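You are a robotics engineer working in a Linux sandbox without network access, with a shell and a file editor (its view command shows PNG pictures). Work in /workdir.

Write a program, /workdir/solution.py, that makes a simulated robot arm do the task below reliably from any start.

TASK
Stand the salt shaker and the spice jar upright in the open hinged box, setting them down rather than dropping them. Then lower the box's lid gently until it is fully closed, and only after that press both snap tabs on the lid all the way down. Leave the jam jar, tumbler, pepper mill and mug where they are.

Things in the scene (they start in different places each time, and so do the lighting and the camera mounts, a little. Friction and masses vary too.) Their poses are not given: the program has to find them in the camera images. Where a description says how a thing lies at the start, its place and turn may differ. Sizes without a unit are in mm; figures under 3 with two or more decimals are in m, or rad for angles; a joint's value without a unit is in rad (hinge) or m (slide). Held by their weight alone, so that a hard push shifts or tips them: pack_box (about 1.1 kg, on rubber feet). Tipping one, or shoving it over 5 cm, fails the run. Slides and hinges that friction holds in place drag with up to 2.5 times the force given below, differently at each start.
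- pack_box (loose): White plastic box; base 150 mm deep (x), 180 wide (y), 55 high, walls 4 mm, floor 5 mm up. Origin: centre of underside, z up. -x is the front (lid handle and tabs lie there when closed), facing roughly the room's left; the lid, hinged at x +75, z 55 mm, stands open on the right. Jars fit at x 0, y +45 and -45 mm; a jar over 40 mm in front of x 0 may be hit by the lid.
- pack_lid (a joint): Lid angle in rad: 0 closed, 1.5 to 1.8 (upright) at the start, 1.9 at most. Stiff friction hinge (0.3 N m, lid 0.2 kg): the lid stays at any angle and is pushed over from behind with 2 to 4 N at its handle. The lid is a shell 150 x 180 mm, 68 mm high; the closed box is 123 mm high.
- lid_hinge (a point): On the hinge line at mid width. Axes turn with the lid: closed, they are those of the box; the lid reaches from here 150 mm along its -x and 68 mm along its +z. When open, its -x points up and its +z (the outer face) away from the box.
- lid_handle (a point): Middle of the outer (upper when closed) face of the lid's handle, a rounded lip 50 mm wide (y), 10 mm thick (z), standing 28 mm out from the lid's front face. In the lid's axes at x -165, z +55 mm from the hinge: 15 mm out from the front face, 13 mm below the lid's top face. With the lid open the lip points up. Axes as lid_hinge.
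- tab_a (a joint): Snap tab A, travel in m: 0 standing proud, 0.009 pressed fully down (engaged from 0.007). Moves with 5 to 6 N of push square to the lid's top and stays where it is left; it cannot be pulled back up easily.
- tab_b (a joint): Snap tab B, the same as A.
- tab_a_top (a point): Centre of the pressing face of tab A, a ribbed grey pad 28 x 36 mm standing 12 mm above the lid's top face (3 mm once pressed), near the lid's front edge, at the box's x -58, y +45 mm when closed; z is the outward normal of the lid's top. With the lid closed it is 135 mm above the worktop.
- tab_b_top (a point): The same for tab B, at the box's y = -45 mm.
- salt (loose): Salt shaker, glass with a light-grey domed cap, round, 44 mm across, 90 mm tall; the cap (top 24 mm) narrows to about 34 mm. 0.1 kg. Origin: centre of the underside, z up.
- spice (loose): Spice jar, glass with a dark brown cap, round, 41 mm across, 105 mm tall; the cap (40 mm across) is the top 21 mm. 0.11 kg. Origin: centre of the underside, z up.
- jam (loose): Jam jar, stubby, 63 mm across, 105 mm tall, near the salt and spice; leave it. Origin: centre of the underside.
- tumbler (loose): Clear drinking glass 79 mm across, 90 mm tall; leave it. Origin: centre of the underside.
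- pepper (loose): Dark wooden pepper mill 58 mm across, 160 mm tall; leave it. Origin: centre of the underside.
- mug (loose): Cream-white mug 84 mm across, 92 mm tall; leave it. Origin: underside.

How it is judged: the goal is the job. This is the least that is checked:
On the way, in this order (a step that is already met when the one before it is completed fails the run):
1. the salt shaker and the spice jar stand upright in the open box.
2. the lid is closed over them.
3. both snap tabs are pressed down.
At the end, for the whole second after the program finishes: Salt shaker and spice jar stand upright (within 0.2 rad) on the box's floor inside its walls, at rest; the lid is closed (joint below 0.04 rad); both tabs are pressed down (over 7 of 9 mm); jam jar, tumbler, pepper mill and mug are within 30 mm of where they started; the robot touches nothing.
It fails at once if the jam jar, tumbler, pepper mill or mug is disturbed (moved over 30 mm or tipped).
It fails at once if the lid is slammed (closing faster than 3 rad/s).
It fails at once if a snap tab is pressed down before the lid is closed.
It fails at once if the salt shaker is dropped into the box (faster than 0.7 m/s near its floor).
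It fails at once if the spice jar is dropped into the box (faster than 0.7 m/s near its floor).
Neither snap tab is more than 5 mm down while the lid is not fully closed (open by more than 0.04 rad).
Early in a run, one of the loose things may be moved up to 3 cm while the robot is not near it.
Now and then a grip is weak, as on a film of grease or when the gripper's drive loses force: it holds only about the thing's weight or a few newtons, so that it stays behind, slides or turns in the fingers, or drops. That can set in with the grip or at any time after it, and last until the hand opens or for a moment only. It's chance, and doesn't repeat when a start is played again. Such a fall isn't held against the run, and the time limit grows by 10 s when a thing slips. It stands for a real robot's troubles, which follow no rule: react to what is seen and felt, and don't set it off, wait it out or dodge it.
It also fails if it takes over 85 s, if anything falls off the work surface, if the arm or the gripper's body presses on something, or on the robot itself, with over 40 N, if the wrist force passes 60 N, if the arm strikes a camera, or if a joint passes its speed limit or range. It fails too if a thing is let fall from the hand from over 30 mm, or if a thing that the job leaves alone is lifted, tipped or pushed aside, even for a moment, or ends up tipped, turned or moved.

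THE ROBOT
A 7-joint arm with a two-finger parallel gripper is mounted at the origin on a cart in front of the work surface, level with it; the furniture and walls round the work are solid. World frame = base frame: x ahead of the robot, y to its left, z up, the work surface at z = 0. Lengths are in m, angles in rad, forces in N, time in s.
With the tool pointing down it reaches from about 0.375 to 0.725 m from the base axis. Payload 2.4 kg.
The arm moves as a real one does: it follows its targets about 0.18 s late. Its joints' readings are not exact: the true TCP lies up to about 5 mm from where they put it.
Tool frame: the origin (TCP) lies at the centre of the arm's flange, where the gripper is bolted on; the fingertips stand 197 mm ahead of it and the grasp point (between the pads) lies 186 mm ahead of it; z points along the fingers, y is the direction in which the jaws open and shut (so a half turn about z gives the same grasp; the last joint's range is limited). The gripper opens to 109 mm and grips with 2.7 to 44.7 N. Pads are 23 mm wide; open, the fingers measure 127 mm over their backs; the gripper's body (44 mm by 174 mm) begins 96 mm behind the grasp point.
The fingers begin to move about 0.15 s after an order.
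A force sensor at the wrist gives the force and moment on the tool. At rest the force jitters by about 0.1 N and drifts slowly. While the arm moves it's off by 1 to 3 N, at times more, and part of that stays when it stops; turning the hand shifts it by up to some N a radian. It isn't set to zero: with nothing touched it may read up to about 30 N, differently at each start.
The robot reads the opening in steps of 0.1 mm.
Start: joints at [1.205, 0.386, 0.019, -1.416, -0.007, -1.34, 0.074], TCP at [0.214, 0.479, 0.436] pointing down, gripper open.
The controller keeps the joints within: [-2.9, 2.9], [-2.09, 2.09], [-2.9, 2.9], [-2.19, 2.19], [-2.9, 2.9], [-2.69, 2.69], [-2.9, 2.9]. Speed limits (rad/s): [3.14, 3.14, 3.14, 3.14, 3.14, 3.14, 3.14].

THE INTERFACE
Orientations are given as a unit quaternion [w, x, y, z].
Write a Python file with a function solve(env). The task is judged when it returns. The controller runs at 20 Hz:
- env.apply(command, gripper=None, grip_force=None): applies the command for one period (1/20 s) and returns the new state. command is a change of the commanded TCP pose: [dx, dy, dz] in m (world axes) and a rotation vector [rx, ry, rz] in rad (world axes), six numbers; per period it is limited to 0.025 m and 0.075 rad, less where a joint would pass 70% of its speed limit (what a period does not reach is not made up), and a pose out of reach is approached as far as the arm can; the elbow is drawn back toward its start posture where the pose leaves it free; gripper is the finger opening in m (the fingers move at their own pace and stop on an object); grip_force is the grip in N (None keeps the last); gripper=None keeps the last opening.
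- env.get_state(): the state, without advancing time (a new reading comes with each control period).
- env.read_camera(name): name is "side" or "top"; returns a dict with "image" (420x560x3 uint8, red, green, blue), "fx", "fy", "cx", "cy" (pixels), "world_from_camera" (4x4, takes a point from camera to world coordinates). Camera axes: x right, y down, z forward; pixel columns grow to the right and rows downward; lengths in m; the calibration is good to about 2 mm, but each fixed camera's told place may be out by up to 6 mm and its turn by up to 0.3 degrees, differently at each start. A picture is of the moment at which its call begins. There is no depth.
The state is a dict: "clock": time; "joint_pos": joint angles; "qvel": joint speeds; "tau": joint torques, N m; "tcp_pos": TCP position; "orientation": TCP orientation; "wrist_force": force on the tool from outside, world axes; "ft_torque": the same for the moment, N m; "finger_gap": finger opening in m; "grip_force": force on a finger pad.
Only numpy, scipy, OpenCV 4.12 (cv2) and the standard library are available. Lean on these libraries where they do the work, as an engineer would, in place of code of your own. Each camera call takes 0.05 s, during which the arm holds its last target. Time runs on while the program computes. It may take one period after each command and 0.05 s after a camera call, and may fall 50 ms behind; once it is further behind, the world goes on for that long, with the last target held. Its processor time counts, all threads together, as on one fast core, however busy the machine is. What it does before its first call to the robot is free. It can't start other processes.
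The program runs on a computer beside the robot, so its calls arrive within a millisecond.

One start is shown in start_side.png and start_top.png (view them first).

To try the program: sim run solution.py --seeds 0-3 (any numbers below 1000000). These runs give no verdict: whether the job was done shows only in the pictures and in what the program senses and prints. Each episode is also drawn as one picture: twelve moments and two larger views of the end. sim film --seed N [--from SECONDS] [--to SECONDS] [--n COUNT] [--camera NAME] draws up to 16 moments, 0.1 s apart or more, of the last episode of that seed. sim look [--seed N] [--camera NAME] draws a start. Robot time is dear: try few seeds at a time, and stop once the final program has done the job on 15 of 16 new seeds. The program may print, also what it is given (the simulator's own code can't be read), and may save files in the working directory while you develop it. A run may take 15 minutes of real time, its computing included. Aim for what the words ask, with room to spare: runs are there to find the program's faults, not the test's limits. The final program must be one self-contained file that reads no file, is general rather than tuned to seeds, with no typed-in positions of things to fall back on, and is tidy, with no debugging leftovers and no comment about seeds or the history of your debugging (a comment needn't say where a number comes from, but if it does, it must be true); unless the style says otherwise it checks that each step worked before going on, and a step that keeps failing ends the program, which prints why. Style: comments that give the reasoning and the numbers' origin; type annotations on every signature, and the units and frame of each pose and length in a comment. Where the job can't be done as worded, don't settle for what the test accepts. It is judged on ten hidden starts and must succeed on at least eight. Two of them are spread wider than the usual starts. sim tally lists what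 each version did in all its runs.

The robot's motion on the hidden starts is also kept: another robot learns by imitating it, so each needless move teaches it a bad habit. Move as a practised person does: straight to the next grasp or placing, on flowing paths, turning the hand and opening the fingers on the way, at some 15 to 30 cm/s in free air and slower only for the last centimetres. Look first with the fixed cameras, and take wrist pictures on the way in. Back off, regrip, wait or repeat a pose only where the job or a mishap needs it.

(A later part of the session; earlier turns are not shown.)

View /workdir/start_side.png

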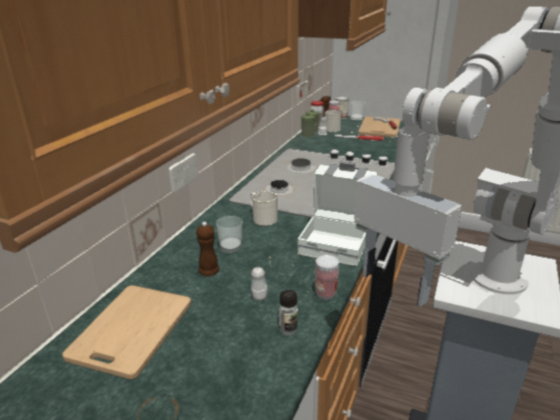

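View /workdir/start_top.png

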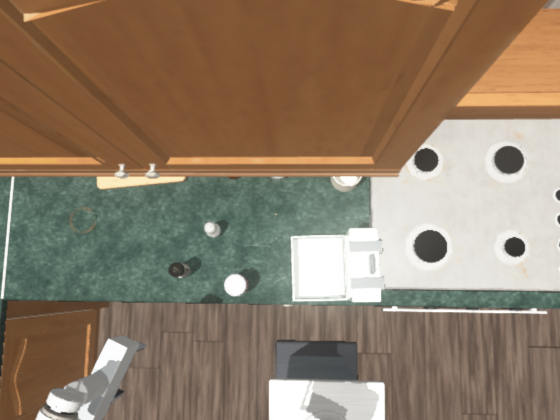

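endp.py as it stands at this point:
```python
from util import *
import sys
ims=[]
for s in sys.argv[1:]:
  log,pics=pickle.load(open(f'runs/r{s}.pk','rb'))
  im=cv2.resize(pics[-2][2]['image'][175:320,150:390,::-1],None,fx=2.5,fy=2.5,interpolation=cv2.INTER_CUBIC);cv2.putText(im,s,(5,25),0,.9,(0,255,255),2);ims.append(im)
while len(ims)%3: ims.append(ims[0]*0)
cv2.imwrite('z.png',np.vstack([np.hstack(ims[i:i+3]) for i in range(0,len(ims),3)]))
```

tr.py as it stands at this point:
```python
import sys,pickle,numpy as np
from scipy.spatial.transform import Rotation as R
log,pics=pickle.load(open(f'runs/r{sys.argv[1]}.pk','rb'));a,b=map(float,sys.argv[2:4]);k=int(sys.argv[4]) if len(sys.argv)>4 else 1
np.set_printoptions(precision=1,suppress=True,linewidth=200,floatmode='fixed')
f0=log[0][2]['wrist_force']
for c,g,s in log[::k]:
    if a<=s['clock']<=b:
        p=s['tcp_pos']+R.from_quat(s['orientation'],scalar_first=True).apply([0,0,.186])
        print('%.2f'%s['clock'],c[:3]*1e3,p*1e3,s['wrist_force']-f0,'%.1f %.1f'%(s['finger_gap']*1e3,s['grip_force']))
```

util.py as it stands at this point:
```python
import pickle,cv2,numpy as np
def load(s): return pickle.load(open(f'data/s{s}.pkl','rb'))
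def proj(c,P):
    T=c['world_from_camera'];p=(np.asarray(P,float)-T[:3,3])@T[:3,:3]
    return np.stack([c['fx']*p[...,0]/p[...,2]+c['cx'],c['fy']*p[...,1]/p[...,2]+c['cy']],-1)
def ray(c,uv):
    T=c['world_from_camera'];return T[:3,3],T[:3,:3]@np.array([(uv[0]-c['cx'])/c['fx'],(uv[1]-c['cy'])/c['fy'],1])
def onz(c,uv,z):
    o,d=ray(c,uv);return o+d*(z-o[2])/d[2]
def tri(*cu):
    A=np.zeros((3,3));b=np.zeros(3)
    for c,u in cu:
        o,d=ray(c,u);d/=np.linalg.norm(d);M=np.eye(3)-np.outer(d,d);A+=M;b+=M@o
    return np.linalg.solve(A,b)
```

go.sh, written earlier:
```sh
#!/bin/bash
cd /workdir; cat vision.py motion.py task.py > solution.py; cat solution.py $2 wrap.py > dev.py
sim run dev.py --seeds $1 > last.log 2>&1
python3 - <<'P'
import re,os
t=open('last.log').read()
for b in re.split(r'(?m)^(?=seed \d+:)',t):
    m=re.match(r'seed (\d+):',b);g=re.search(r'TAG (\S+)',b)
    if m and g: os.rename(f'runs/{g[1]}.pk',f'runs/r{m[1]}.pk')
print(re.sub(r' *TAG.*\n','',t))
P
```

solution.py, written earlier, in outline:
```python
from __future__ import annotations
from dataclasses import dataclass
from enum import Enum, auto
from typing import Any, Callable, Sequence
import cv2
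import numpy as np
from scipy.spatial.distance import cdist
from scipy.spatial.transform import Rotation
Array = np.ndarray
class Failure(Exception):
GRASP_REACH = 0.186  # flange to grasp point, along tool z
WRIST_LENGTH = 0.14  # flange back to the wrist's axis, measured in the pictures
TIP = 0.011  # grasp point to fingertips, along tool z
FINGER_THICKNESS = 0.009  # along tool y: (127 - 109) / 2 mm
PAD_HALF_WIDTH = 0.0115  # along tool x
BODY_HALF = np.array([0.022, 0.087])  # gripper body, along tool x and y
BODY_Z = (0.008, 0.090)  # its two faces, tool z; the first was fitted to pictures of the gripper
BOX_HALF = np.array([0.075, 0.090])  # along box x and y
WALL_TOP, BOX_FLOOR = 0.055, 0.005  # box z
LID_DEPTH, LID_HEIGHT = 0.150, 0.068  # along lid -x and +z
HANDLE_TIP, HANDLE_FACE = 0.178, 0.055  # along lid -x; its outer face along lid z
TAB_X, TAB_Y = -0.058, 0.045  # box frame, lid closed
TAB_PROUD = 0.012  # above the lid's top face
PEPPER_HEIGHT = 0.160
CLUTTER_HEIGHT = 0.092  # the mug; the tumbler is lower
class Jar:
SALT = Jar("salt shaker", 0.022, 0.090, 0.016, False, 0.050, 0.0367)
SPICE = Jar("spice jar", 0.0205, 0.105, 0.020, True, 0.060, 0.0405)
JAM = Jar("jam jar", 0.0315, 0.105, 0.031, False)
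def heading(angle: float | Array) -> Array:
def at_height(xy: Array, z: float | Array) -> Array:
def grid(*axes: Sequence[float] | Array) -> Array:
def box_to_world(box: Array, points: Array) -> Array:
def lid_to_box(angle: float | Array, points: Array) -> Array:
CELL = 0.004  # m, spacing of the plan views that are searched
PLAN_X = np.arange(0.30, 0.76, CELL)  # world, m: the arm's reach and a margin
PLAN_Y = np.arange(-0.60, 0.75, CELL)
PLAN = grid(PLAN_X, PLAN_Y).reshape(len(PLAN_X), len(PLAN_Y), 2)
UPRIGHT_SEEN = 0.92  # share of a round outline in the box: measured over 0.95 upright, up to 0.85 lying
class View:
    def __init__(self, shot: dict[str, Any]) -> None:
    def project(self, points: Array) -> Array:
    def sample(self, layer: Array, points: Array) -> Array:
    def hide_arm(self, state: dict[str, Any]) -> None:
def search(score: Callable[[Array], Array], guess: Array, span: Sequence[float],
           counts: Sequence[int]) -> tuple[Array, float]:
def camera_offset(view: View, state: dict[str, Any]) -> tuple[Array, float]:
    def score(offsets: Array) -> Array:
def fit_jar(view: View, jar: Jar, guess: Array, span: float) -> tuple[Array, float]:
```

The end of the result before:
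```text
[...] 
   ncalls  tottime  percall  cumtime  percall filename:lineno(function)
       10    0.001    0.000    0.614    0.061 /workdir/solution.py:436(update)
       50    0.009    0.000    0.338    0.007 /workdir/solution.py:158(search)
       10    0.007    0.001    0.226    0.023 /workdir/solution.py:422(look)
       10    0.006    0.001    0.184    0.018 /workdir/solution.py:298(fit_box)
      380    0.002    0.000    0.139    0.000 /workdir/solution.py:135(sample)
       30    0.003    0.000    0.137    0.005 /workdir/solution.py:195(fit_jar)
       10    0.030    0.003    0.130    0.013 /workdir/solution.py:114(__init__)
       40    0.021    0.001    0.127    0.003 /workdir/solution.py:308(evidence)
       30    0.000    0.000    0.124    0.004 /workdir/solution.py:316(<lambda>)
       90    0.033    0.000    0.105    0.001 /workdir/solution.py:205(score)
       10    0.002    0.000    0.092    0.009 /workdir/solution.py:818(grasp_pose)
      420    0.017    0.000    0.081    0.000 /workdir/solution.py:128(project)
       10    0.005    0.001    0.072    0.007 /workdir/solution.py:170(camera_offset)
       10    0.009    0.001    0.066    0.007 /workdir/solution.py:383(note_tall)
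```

```bash
cd /workdir; ./go.sh 37,34 "dbg.py par.py drop.py" | grep -v -E "printed|drawn|tab left"; echo "SALT_N=1;WHICH=None;DELAY=(0,42)" > par.py; ./go.sh 40-45 "dbg.py par.py drop.py" | grep -v -E "printed|drawn|tab left"
```

```text
seed 37: ran (57.41 s, 0.26 s of it while the program computed)
  peaks (forces smoothed over 0.04 s; joint_speed as a share of its limit): {'wrist_N': 27.8, 'joint_speed': 0.43}
    DROP 1 21
    carry spic [0.432 0.283 0.06  0.084 0.   ] room 36
    The spice jar slides in the fingers.
    set 4.7s gap 13.1 dz 54.3
    The spice jar slipped out of the fingers.
    fallen [0.4752 0.0444] 4.88
    right [0.4752 0.0444 0.0305 0.1626 0.    ] [ 0.46    0.26    0.0255 -1.8     0.    ]
    set 16.2s gap 40.1 dz 1.7
    fallen [0.4684 0.2634] 2.9
    right [ 0.4582  0.266   0.0255 -1.8156  0.7854] [ 0.46    0.54    0.063  -2.7    -0.7854]
    set 29.1s gap 39.8 dz -5.6
    carry spic [0.458 0.551 0.06  0.076 0.   ] room 50
    set 40.0s gap 40.5 dz 0.1
    carry salt [0.429 0.423 0.05  0.076 0.   ] room 50
    set 46.5s gap 36.4 dz -0.1
    inbox spic [-1. -2.] 1.0
    inbox salt [ 4. -3.] 1.0
    lid 0.12085858715806777
    Done: both jars packed, lid closed, both tabs pressed.
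seed 34: ran (29.38 s, 0.13 s of it while the program computed)
  peaks (forces smoothed over 0.04 s; joint_speed as a share of its limit): {'wrist_N': 21.81, 'joint_speed': 0.36}
    DROP 1 9
    carry spic [0.441 0.31  0.06  0.063 0.   ] room 45
    The spice jar slides in the fingers.
    set 4.0s gap 13.1 dz 106.2
    The spice jar slipped out of the fingers.
    moved 6.43 {'salt': [-12.0, 14.0]}
    carry spic [0.444 0.309 0.06  0.055 0.   ] room 41
    set 11.9s gap 40.5 dz -0.8
    carry salt [0.419 0.469 0.05  0.063 0.   ] room 50
    set 19.0s gap 37.0 dz -0.2
    inbox spic [-1.  1.] 1.0
    inbox salt [ 4. -1.] 1.0
    lid 0.12076531124567946
    Done: both jars packed, lid closed, both tabs pressed.
2 run

seed 40: stopped at 2.16 s: the force at the wrist passed 60 N (2.16 s, 0.17 s of it while the program computed)
  peaks (forces smoothed over 0.04 s; joint_speed as a share of its limit): {'wrist_N': 62.46, 'joint_speed': 0.28}
    DROP 2 22
    The spice jar was not where the fingers came down.
seed 41: ran (24.03 s, 0.18 s of it while the program computed)
  peaks (forces smoothed over 0.04 s; joint_speed as a share of its limit): {'wrist_N': 27.62, 'joint_speed': 0.4}
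    DROP 1 3
    carry spic [0.438 0.273 0.06  0.135 0.   ] room 50
    The spice jar slides in the fingers.
    set 3.6s gap 40.4 dz 9.0
    moved 3.98 {'box': [27.0, -1.0, -9.0]}
    carry spic [0.438 0.273 0.069 0.135 0.   ] room 50
    set 6.9s gap 40.5 dz -2.7
    carry salt [0.564 0.368 0.05  0.135 0.   ] room 40
    set 13.1s gap 36.6 dz -0.3
    inbox spic [-3.  0.] 1.0
    inbox salt [-2. -4.] 1.0
    lid 0.12070833187603769
    Done: both jars packed, lid closed, both tabs pressed.
seed 42: ran (48.21 s, 0.26 s of it while the program computed)
  peaks (forces smoothed over 0.04 s; joint_speed as a share of its limit): {'wrist_N': 26.73, 'joint_speed': 0.5}
    DROP 2 32
    carry salt [0.418 0.228 0.05  0.077 0.   ] room 50
    set 5.2s gap 36.6 dz 7.3
    moved 6.91 {'box': [-21.0, 9.0, 0.0]}
    carry spic [0.399 0.433 0.06  0.077 0.   ] room 50
    The spice jar slides in the fingers.
    set 11.1s gap 13.1 dz 54.3
    The spice jar slipped out of the fingers.
    fallen [0.4194 0.0305] 4.81
    right [0.4194 0.0305 0.0305 0.0931 0.    ] [ 0.44    0.36    0.0255 -0.3     0.    ]
    set 21.8s gap 40.0 dz 1.3
    fallen [0.4467 0.3638] -1.88
    right [ 0.4434  0.3538  0.0255 -0.3104  0.7854] [ 0.44    0.3     0.063  -0.     -0.7854]
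    set 32.9s gap 39.9 dz -1.3
    carry spic [0.441 0.287 0.06  0.077 0.   ] room 50
    set 41.7s gap 40.5 dz -0.3
    inbox salt [ 3. -7.] 0.88
    inbox spic [-1.  3.] 1.0
    The salt shaker is not seen upright in its place.
    Stopped: the salt shaker is neither on the worktop nor in the box.
seed 43: ran (15.03 s, 0.13 s of it while the program computed)
  peaks (forces smoothed over 0.04 s; joint_speed as a share of its limit): {'wrist_N': 19.98, 'joint_speed': 0.38}
    DROP 2 22
    moved 1.58 {'salt': [-2.0, -20.0]}
    carry salt [0.432 0.202 0.05  0.145 0.   ] room 50
    set 5.5s gap 36.9 dz -0.8
    carry spic [0.441 0.355 0.06  0.145 0.   ] room 48
    The spice jar slides in the fingers.
    set 10.7s gap 13.1 dz 106.9
    The spice jar slipped out of the fingers.
    Stopped: the spice jar is neither on the worktop nor in the box.
seed 44: ran (15.64 s, 0.14 s of it while the program computed)
  peaks (forces smoothed over 0.04 s; joint_speed as a share of its limit): {'wrist_N': 15.05, 'joint_speed': 0.33}
    DROP 2 30
    moved 1.79 {'salt': [-22.0, -11.0]}
    carry salt [0.536 0.276 0.05  0.19  0.   ] room 42
    set 5.9s gap 36.2 dz -0.4
    carry spic [0.412 0.429 0.06  0.19  0.   ] room 50
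    The spice jar slides in the fingers.
    set 11.7s gap 13.1 dz 156.8
    The spice jar slipped out of the fingers.
    Stopped: the spice jar is neither on the worktop nor in the box.
seed 45: ran (17.38 s, 0.23 s of it while the program computed)
  peaks (forces smoothed over 0.04 s; joint_speed as a share of its limit): {'wrist_N': 18.42, 'joint_speed': 0.38}
    DROP 2 37
    carry salt [0.416 0.199 0.05  0.125 0.   ] room 50
    set 5.4s gap 37.0 dz -0.9
    moved 5.47 {'spic': [-6.0, -27.0]}
    carry spic [0.507 0.252 0.06  0.104 0.   ] room 50
    The spice jar slides in the fingers.
    set 10.7s gap 40.5 dz -2.9
    inbox salt [-2.  2.] 0.87
    inbox spic [-4. -2.] 1.0
    The salt shaker is not seen upright in its place.
    fallen [0.5153 0.0355] 3.8
    Stopped: there is no room to stand the fallen salt shaker up.
6 run
```

```bash
cd /workdir; ls runs | tr '\n' ' '; sim film --seed 40 --from 0.6 --to 2.2 --n 9 --camera top; sim film --seed 42 --from 2.4 --to 5.4 --n 12 --camera top; python3 endp.py 42 43 44 45; python3 tr.py 42 2.3 5.4 2; python3 -c "
import pickle
for s in (42,43,44,45): print([round(x[1]['clock'],2) for x in pickle.load(open(f'runs/r{s}.pk','rb'))[1]])"
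```

View /workdir/z.png

```text
r0.pk r1.pk r2.pk r20.pk r21.pk r3.pk r30.pk r31.pk r32.pk r33.pk r34.pk r35.pk r36.pk r37.pk r41.pk r42.pk r43.pk r44.pk r45.pk r6.pk picture: /workdir/pics/part_5_40.png
picture: /workdir/pics/part_6_42.png
2.36 [ 0.0  0.0 -1.5] [419.6 226.9  68.9] [0.2 1.0 0.0] 74.0 0.0
2.46 [0.0 0.0 0.0] [419.6 227.0  59.3] [-0.8  0.3 -0.7] 74.0 0.0
2.56 [0.0 0.0 0.0] [419.7 227.4  54.7] [ 0.0  0.7 -0.1] 74.0 0.0
2.71 [0.0 0.0 0.0] [419.8 227.6  52.3] [-0.2  0.7 -0.2] 74.0 0.0
2.81 [0.0 0.0 0.0] [419.8 227.7  51.8] [-0.1  0.3  0.1] 64.9 0.0
2.91 [0.0 0.0 0.0] [419.8 227.7  51.5] [-0.2  0.7 -0.0] 50.9 0.0
3.01 [0.0 0.0 0.0] [419.6 227.7  51.4] [-0.4  0.8  0.4] 36.9 18.4
3.11 [0.0 0.0 3.4] [419.6 227.7  51.3] [-0.4  0.4  0.6] 36.6 17.8
3.21 [0.0 0.0 7.9] [419.1 227.5  51.8] [ 0.3  1.1 -2.2] 36.6 17.7
3.31 [ 0.0  0.0 11.0] [416.7 226.4  59.6] [-1.0  0.2 -1.2] 36.6 17.7
3.41 [ 0.0  0.0 11.0] [418.0 227.8  75.6] [-0.0 -0.2 -1.3] 36.6 17.7
3.51 [ 1.8 -3.1  9.9] [418.8 228.6  95.4] [-1.7  1.0 -2.5] 36.6 17.7
3.61 [ 4.3 -7.4  4.7] [419.1 228.7 115.9] [-0.6  0.7 -0.9] 36.6 17.7
3.71 [  6.9 -11.9   0.1] [422.9 222.1 132.1] [-0.1  0.9 -1.5] 36.6 17.7
3.81 [ 12.3 -21.2   0.0] [431.9 206.6 140.8] [-0.4  0.6 -1.5] 36.6 17.7
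3.96 [  7.0 -12.1   0.0] [453.4 171.0 146.5] [ 0.3 -0.6 -0.8] 36.6 17.7
4.06 [  7.0 -12.1   0.0] [466.1 148.2 147.4] [-2.4  1.0 -2.2] 36.6 17.7
4.16 [  6.6 -11.3  -0.0] [479.6 126.5 147.7] [-1.8 -0.7 -2.1] 36.6 17.7
4.26 [ 3.9 -6.7 -4.0] [493.5 103.5 147.6] [-0.3 -0.1 -2.6] 36.6 17.7
4.36 [ 1.4 -2.4 -9.0] [506.8  80.2 144.8] [ 1.9 -1.2 -1.0] 36.6 17.7
4.46 [ 0.0  0.0 -9.0] [513.6  67.0 135.7] [ 0.2 -0.6 -2.0] 36.6 17.7
4.56 [ 0.0  0.0 -6.5] [518.3  62.3 121.2] [ 0.4  0.9 -1.1] 36.6 17.7
4.66 [ 0.0  0.0 -4.5] [519.3  60.5 105.8] [ 0.8  0.5 -2.0] 36.6 17.7
4.76 [ 0.0  0.0 -4.5] [518.5  59.8  93.5] [-0.3  0.7 -2.1] 36.6 17.7
4.86 [ 0.0  0.0 -4.2] [518.7  59.4  83.0] [ 0.2  0.6 -0.9] 36.6 17.7
4.96 [ 0.0  0.0 -1.3] [518.6  59.1  73.7] [-1.1  1.1 -2.1] 36.6 17.7
5.06 [ 0.0  0.0 -1.3] [518.4  58.8  67.3] [-0.4  0.8 -1.7] 36.6 17.7
5.16 [ 0.0  0.0 -1.2] [518.5  58.7  63.7] [-2.0  0.9  9.1] 36.6 24.9
5.31 [0.0 0.0 0.0] [518.5  58.8  63.6] [-4.0  0.2 13.6] 36.6 27.0
[0.0, 0.05, 1.06, 1.46, 2.61, 3.81, 5.21, 6.86, 7.21, 8.31, 10.16, 14.06, 17.96, 21.81, 22.06, 24.76, 28.21, 32.96, 33.26, 36.46, 37.26, 37.66, 38.76, 40.11, 41.76, 43.61, 46.71, 46.81, 46.86]
[0.0, 0.05, 1.13, 1.53, 2.73, 3.88, 5.58, 7.03, 7.43, 8.48, 13.53, 13.63, 13.68]
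[0.0, 0.05, 1.34, 1.74, 2.89, 4.24, 5.94, 7.69, 8.04, 9.09, 14.14, 14.24, 14.29]
[0.0, 0.05, 1.12, 1.52, 2.67, 3.72, 5.42, 6.42, 6.77, 7.87, 9.07, 10.72, 12.57, 15.77, 15.98, 16.03]
```

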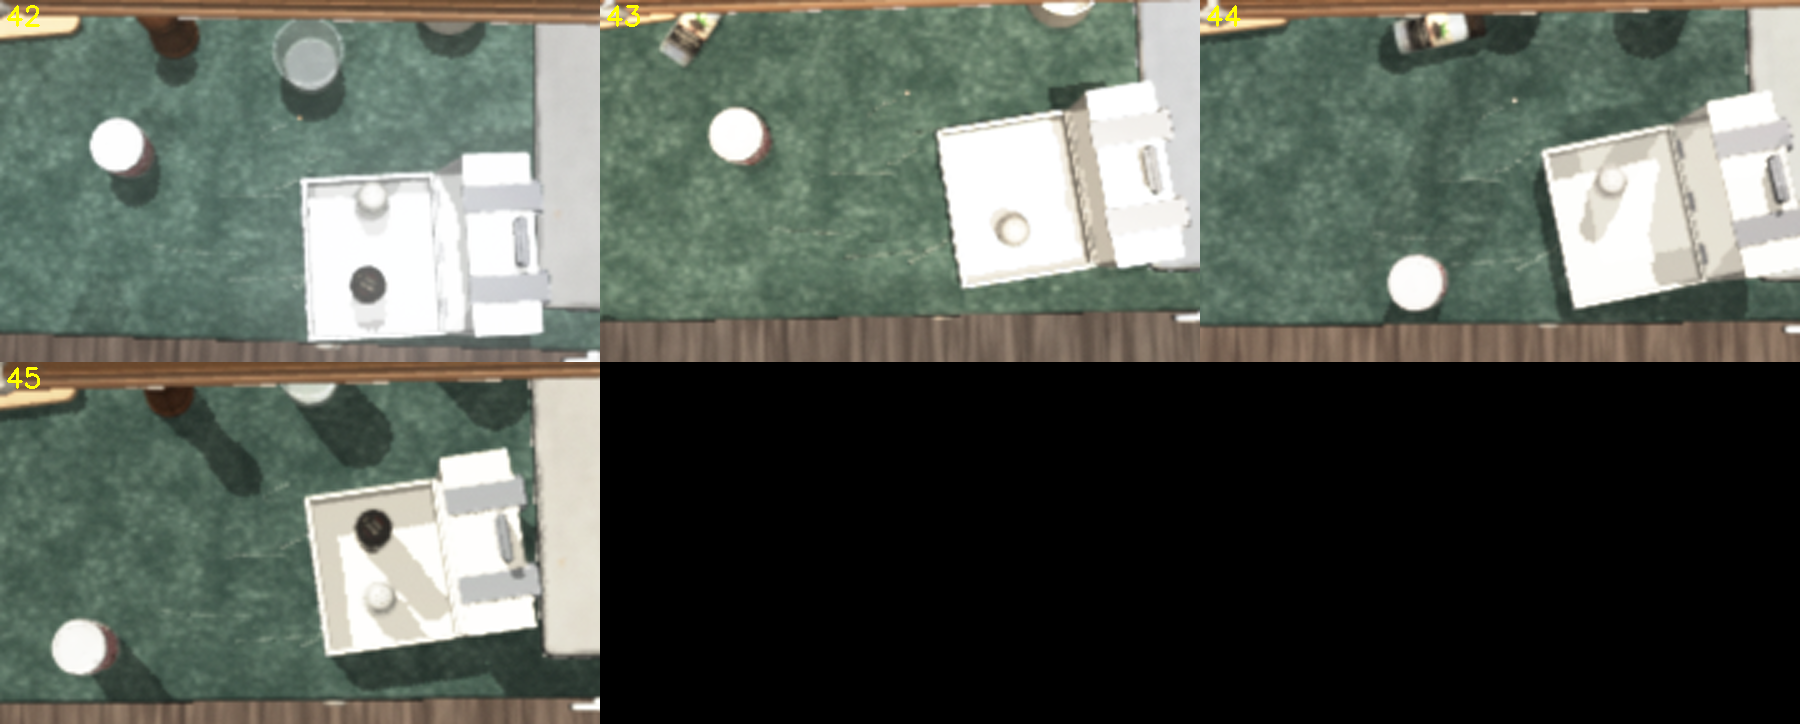

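View /workdir/pics/part_5_40.png

```bash
cd /workdir; cat > a2.py <<'E'
from util import *
from solution import *
log,pics=pickle.load(open('runs/r42.pk','rb'))
b=find_box(View(pics[1][2]))[0];ims=[]
for n,st,d in pics[1:9]:
    v=View(d);v.hide_arm(st);print(st['clock'],fit_box(v,b,.036,.1))
    ims.append(np.vstack([cv2.resize(a[190:330,170:380],None,fx=2,fy=2,interpolation=cv2.INTER_CUBIC) for a in (d['image'][:,:,::-1],(np.dstack([v.solid,v.bare,v.solid])*255).astype(np.uint8))]))
cv2.imwrite('z.png',np.hstack(ims[3:7]))
E
python3 a2.py
```

View /workdir/z.png

View /workdir/pics/part_6_42.png

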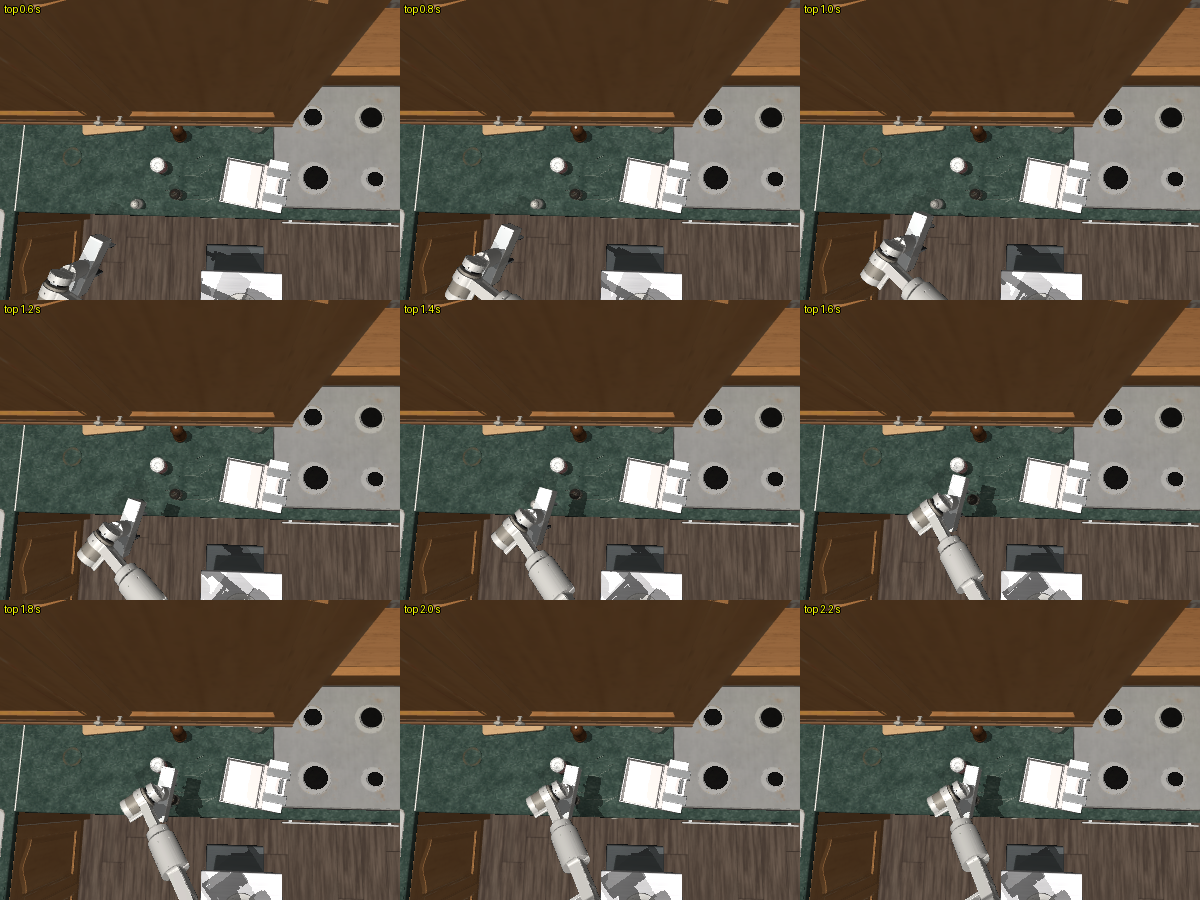

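```text
0.05 (array([ 0.48399091,  0.04910455, -1.48711577]), 0.40269604325294495)
1.0583 (array([ 0.48399091,  0.04910455, -1.48711577]), 0.4335666000843048)
1.4583 (array([ 0.48285455,  0.04910455, -1.49579633]), 0.4288155138492584)
2.6083 (array([ 0.48394545,  0.04910455, -1.48711577]), 0.36665987968444824)
3.8083 (array([ 0.4589    ,  0.05787727, -1.50447688]), 0.23497062921524048)
5.2083 (array([ 0.45771818,  0.05787727, -1.4923241 ]), 0.013358533382415771)
6.8583 (array([ 0.46208182,  0.05833182, -1.49579633]), 0.25312474370002747)
7.2083 (array([ 0.46208182,  0.05833182, -1.49579633]), 0.2576456665992737)
```

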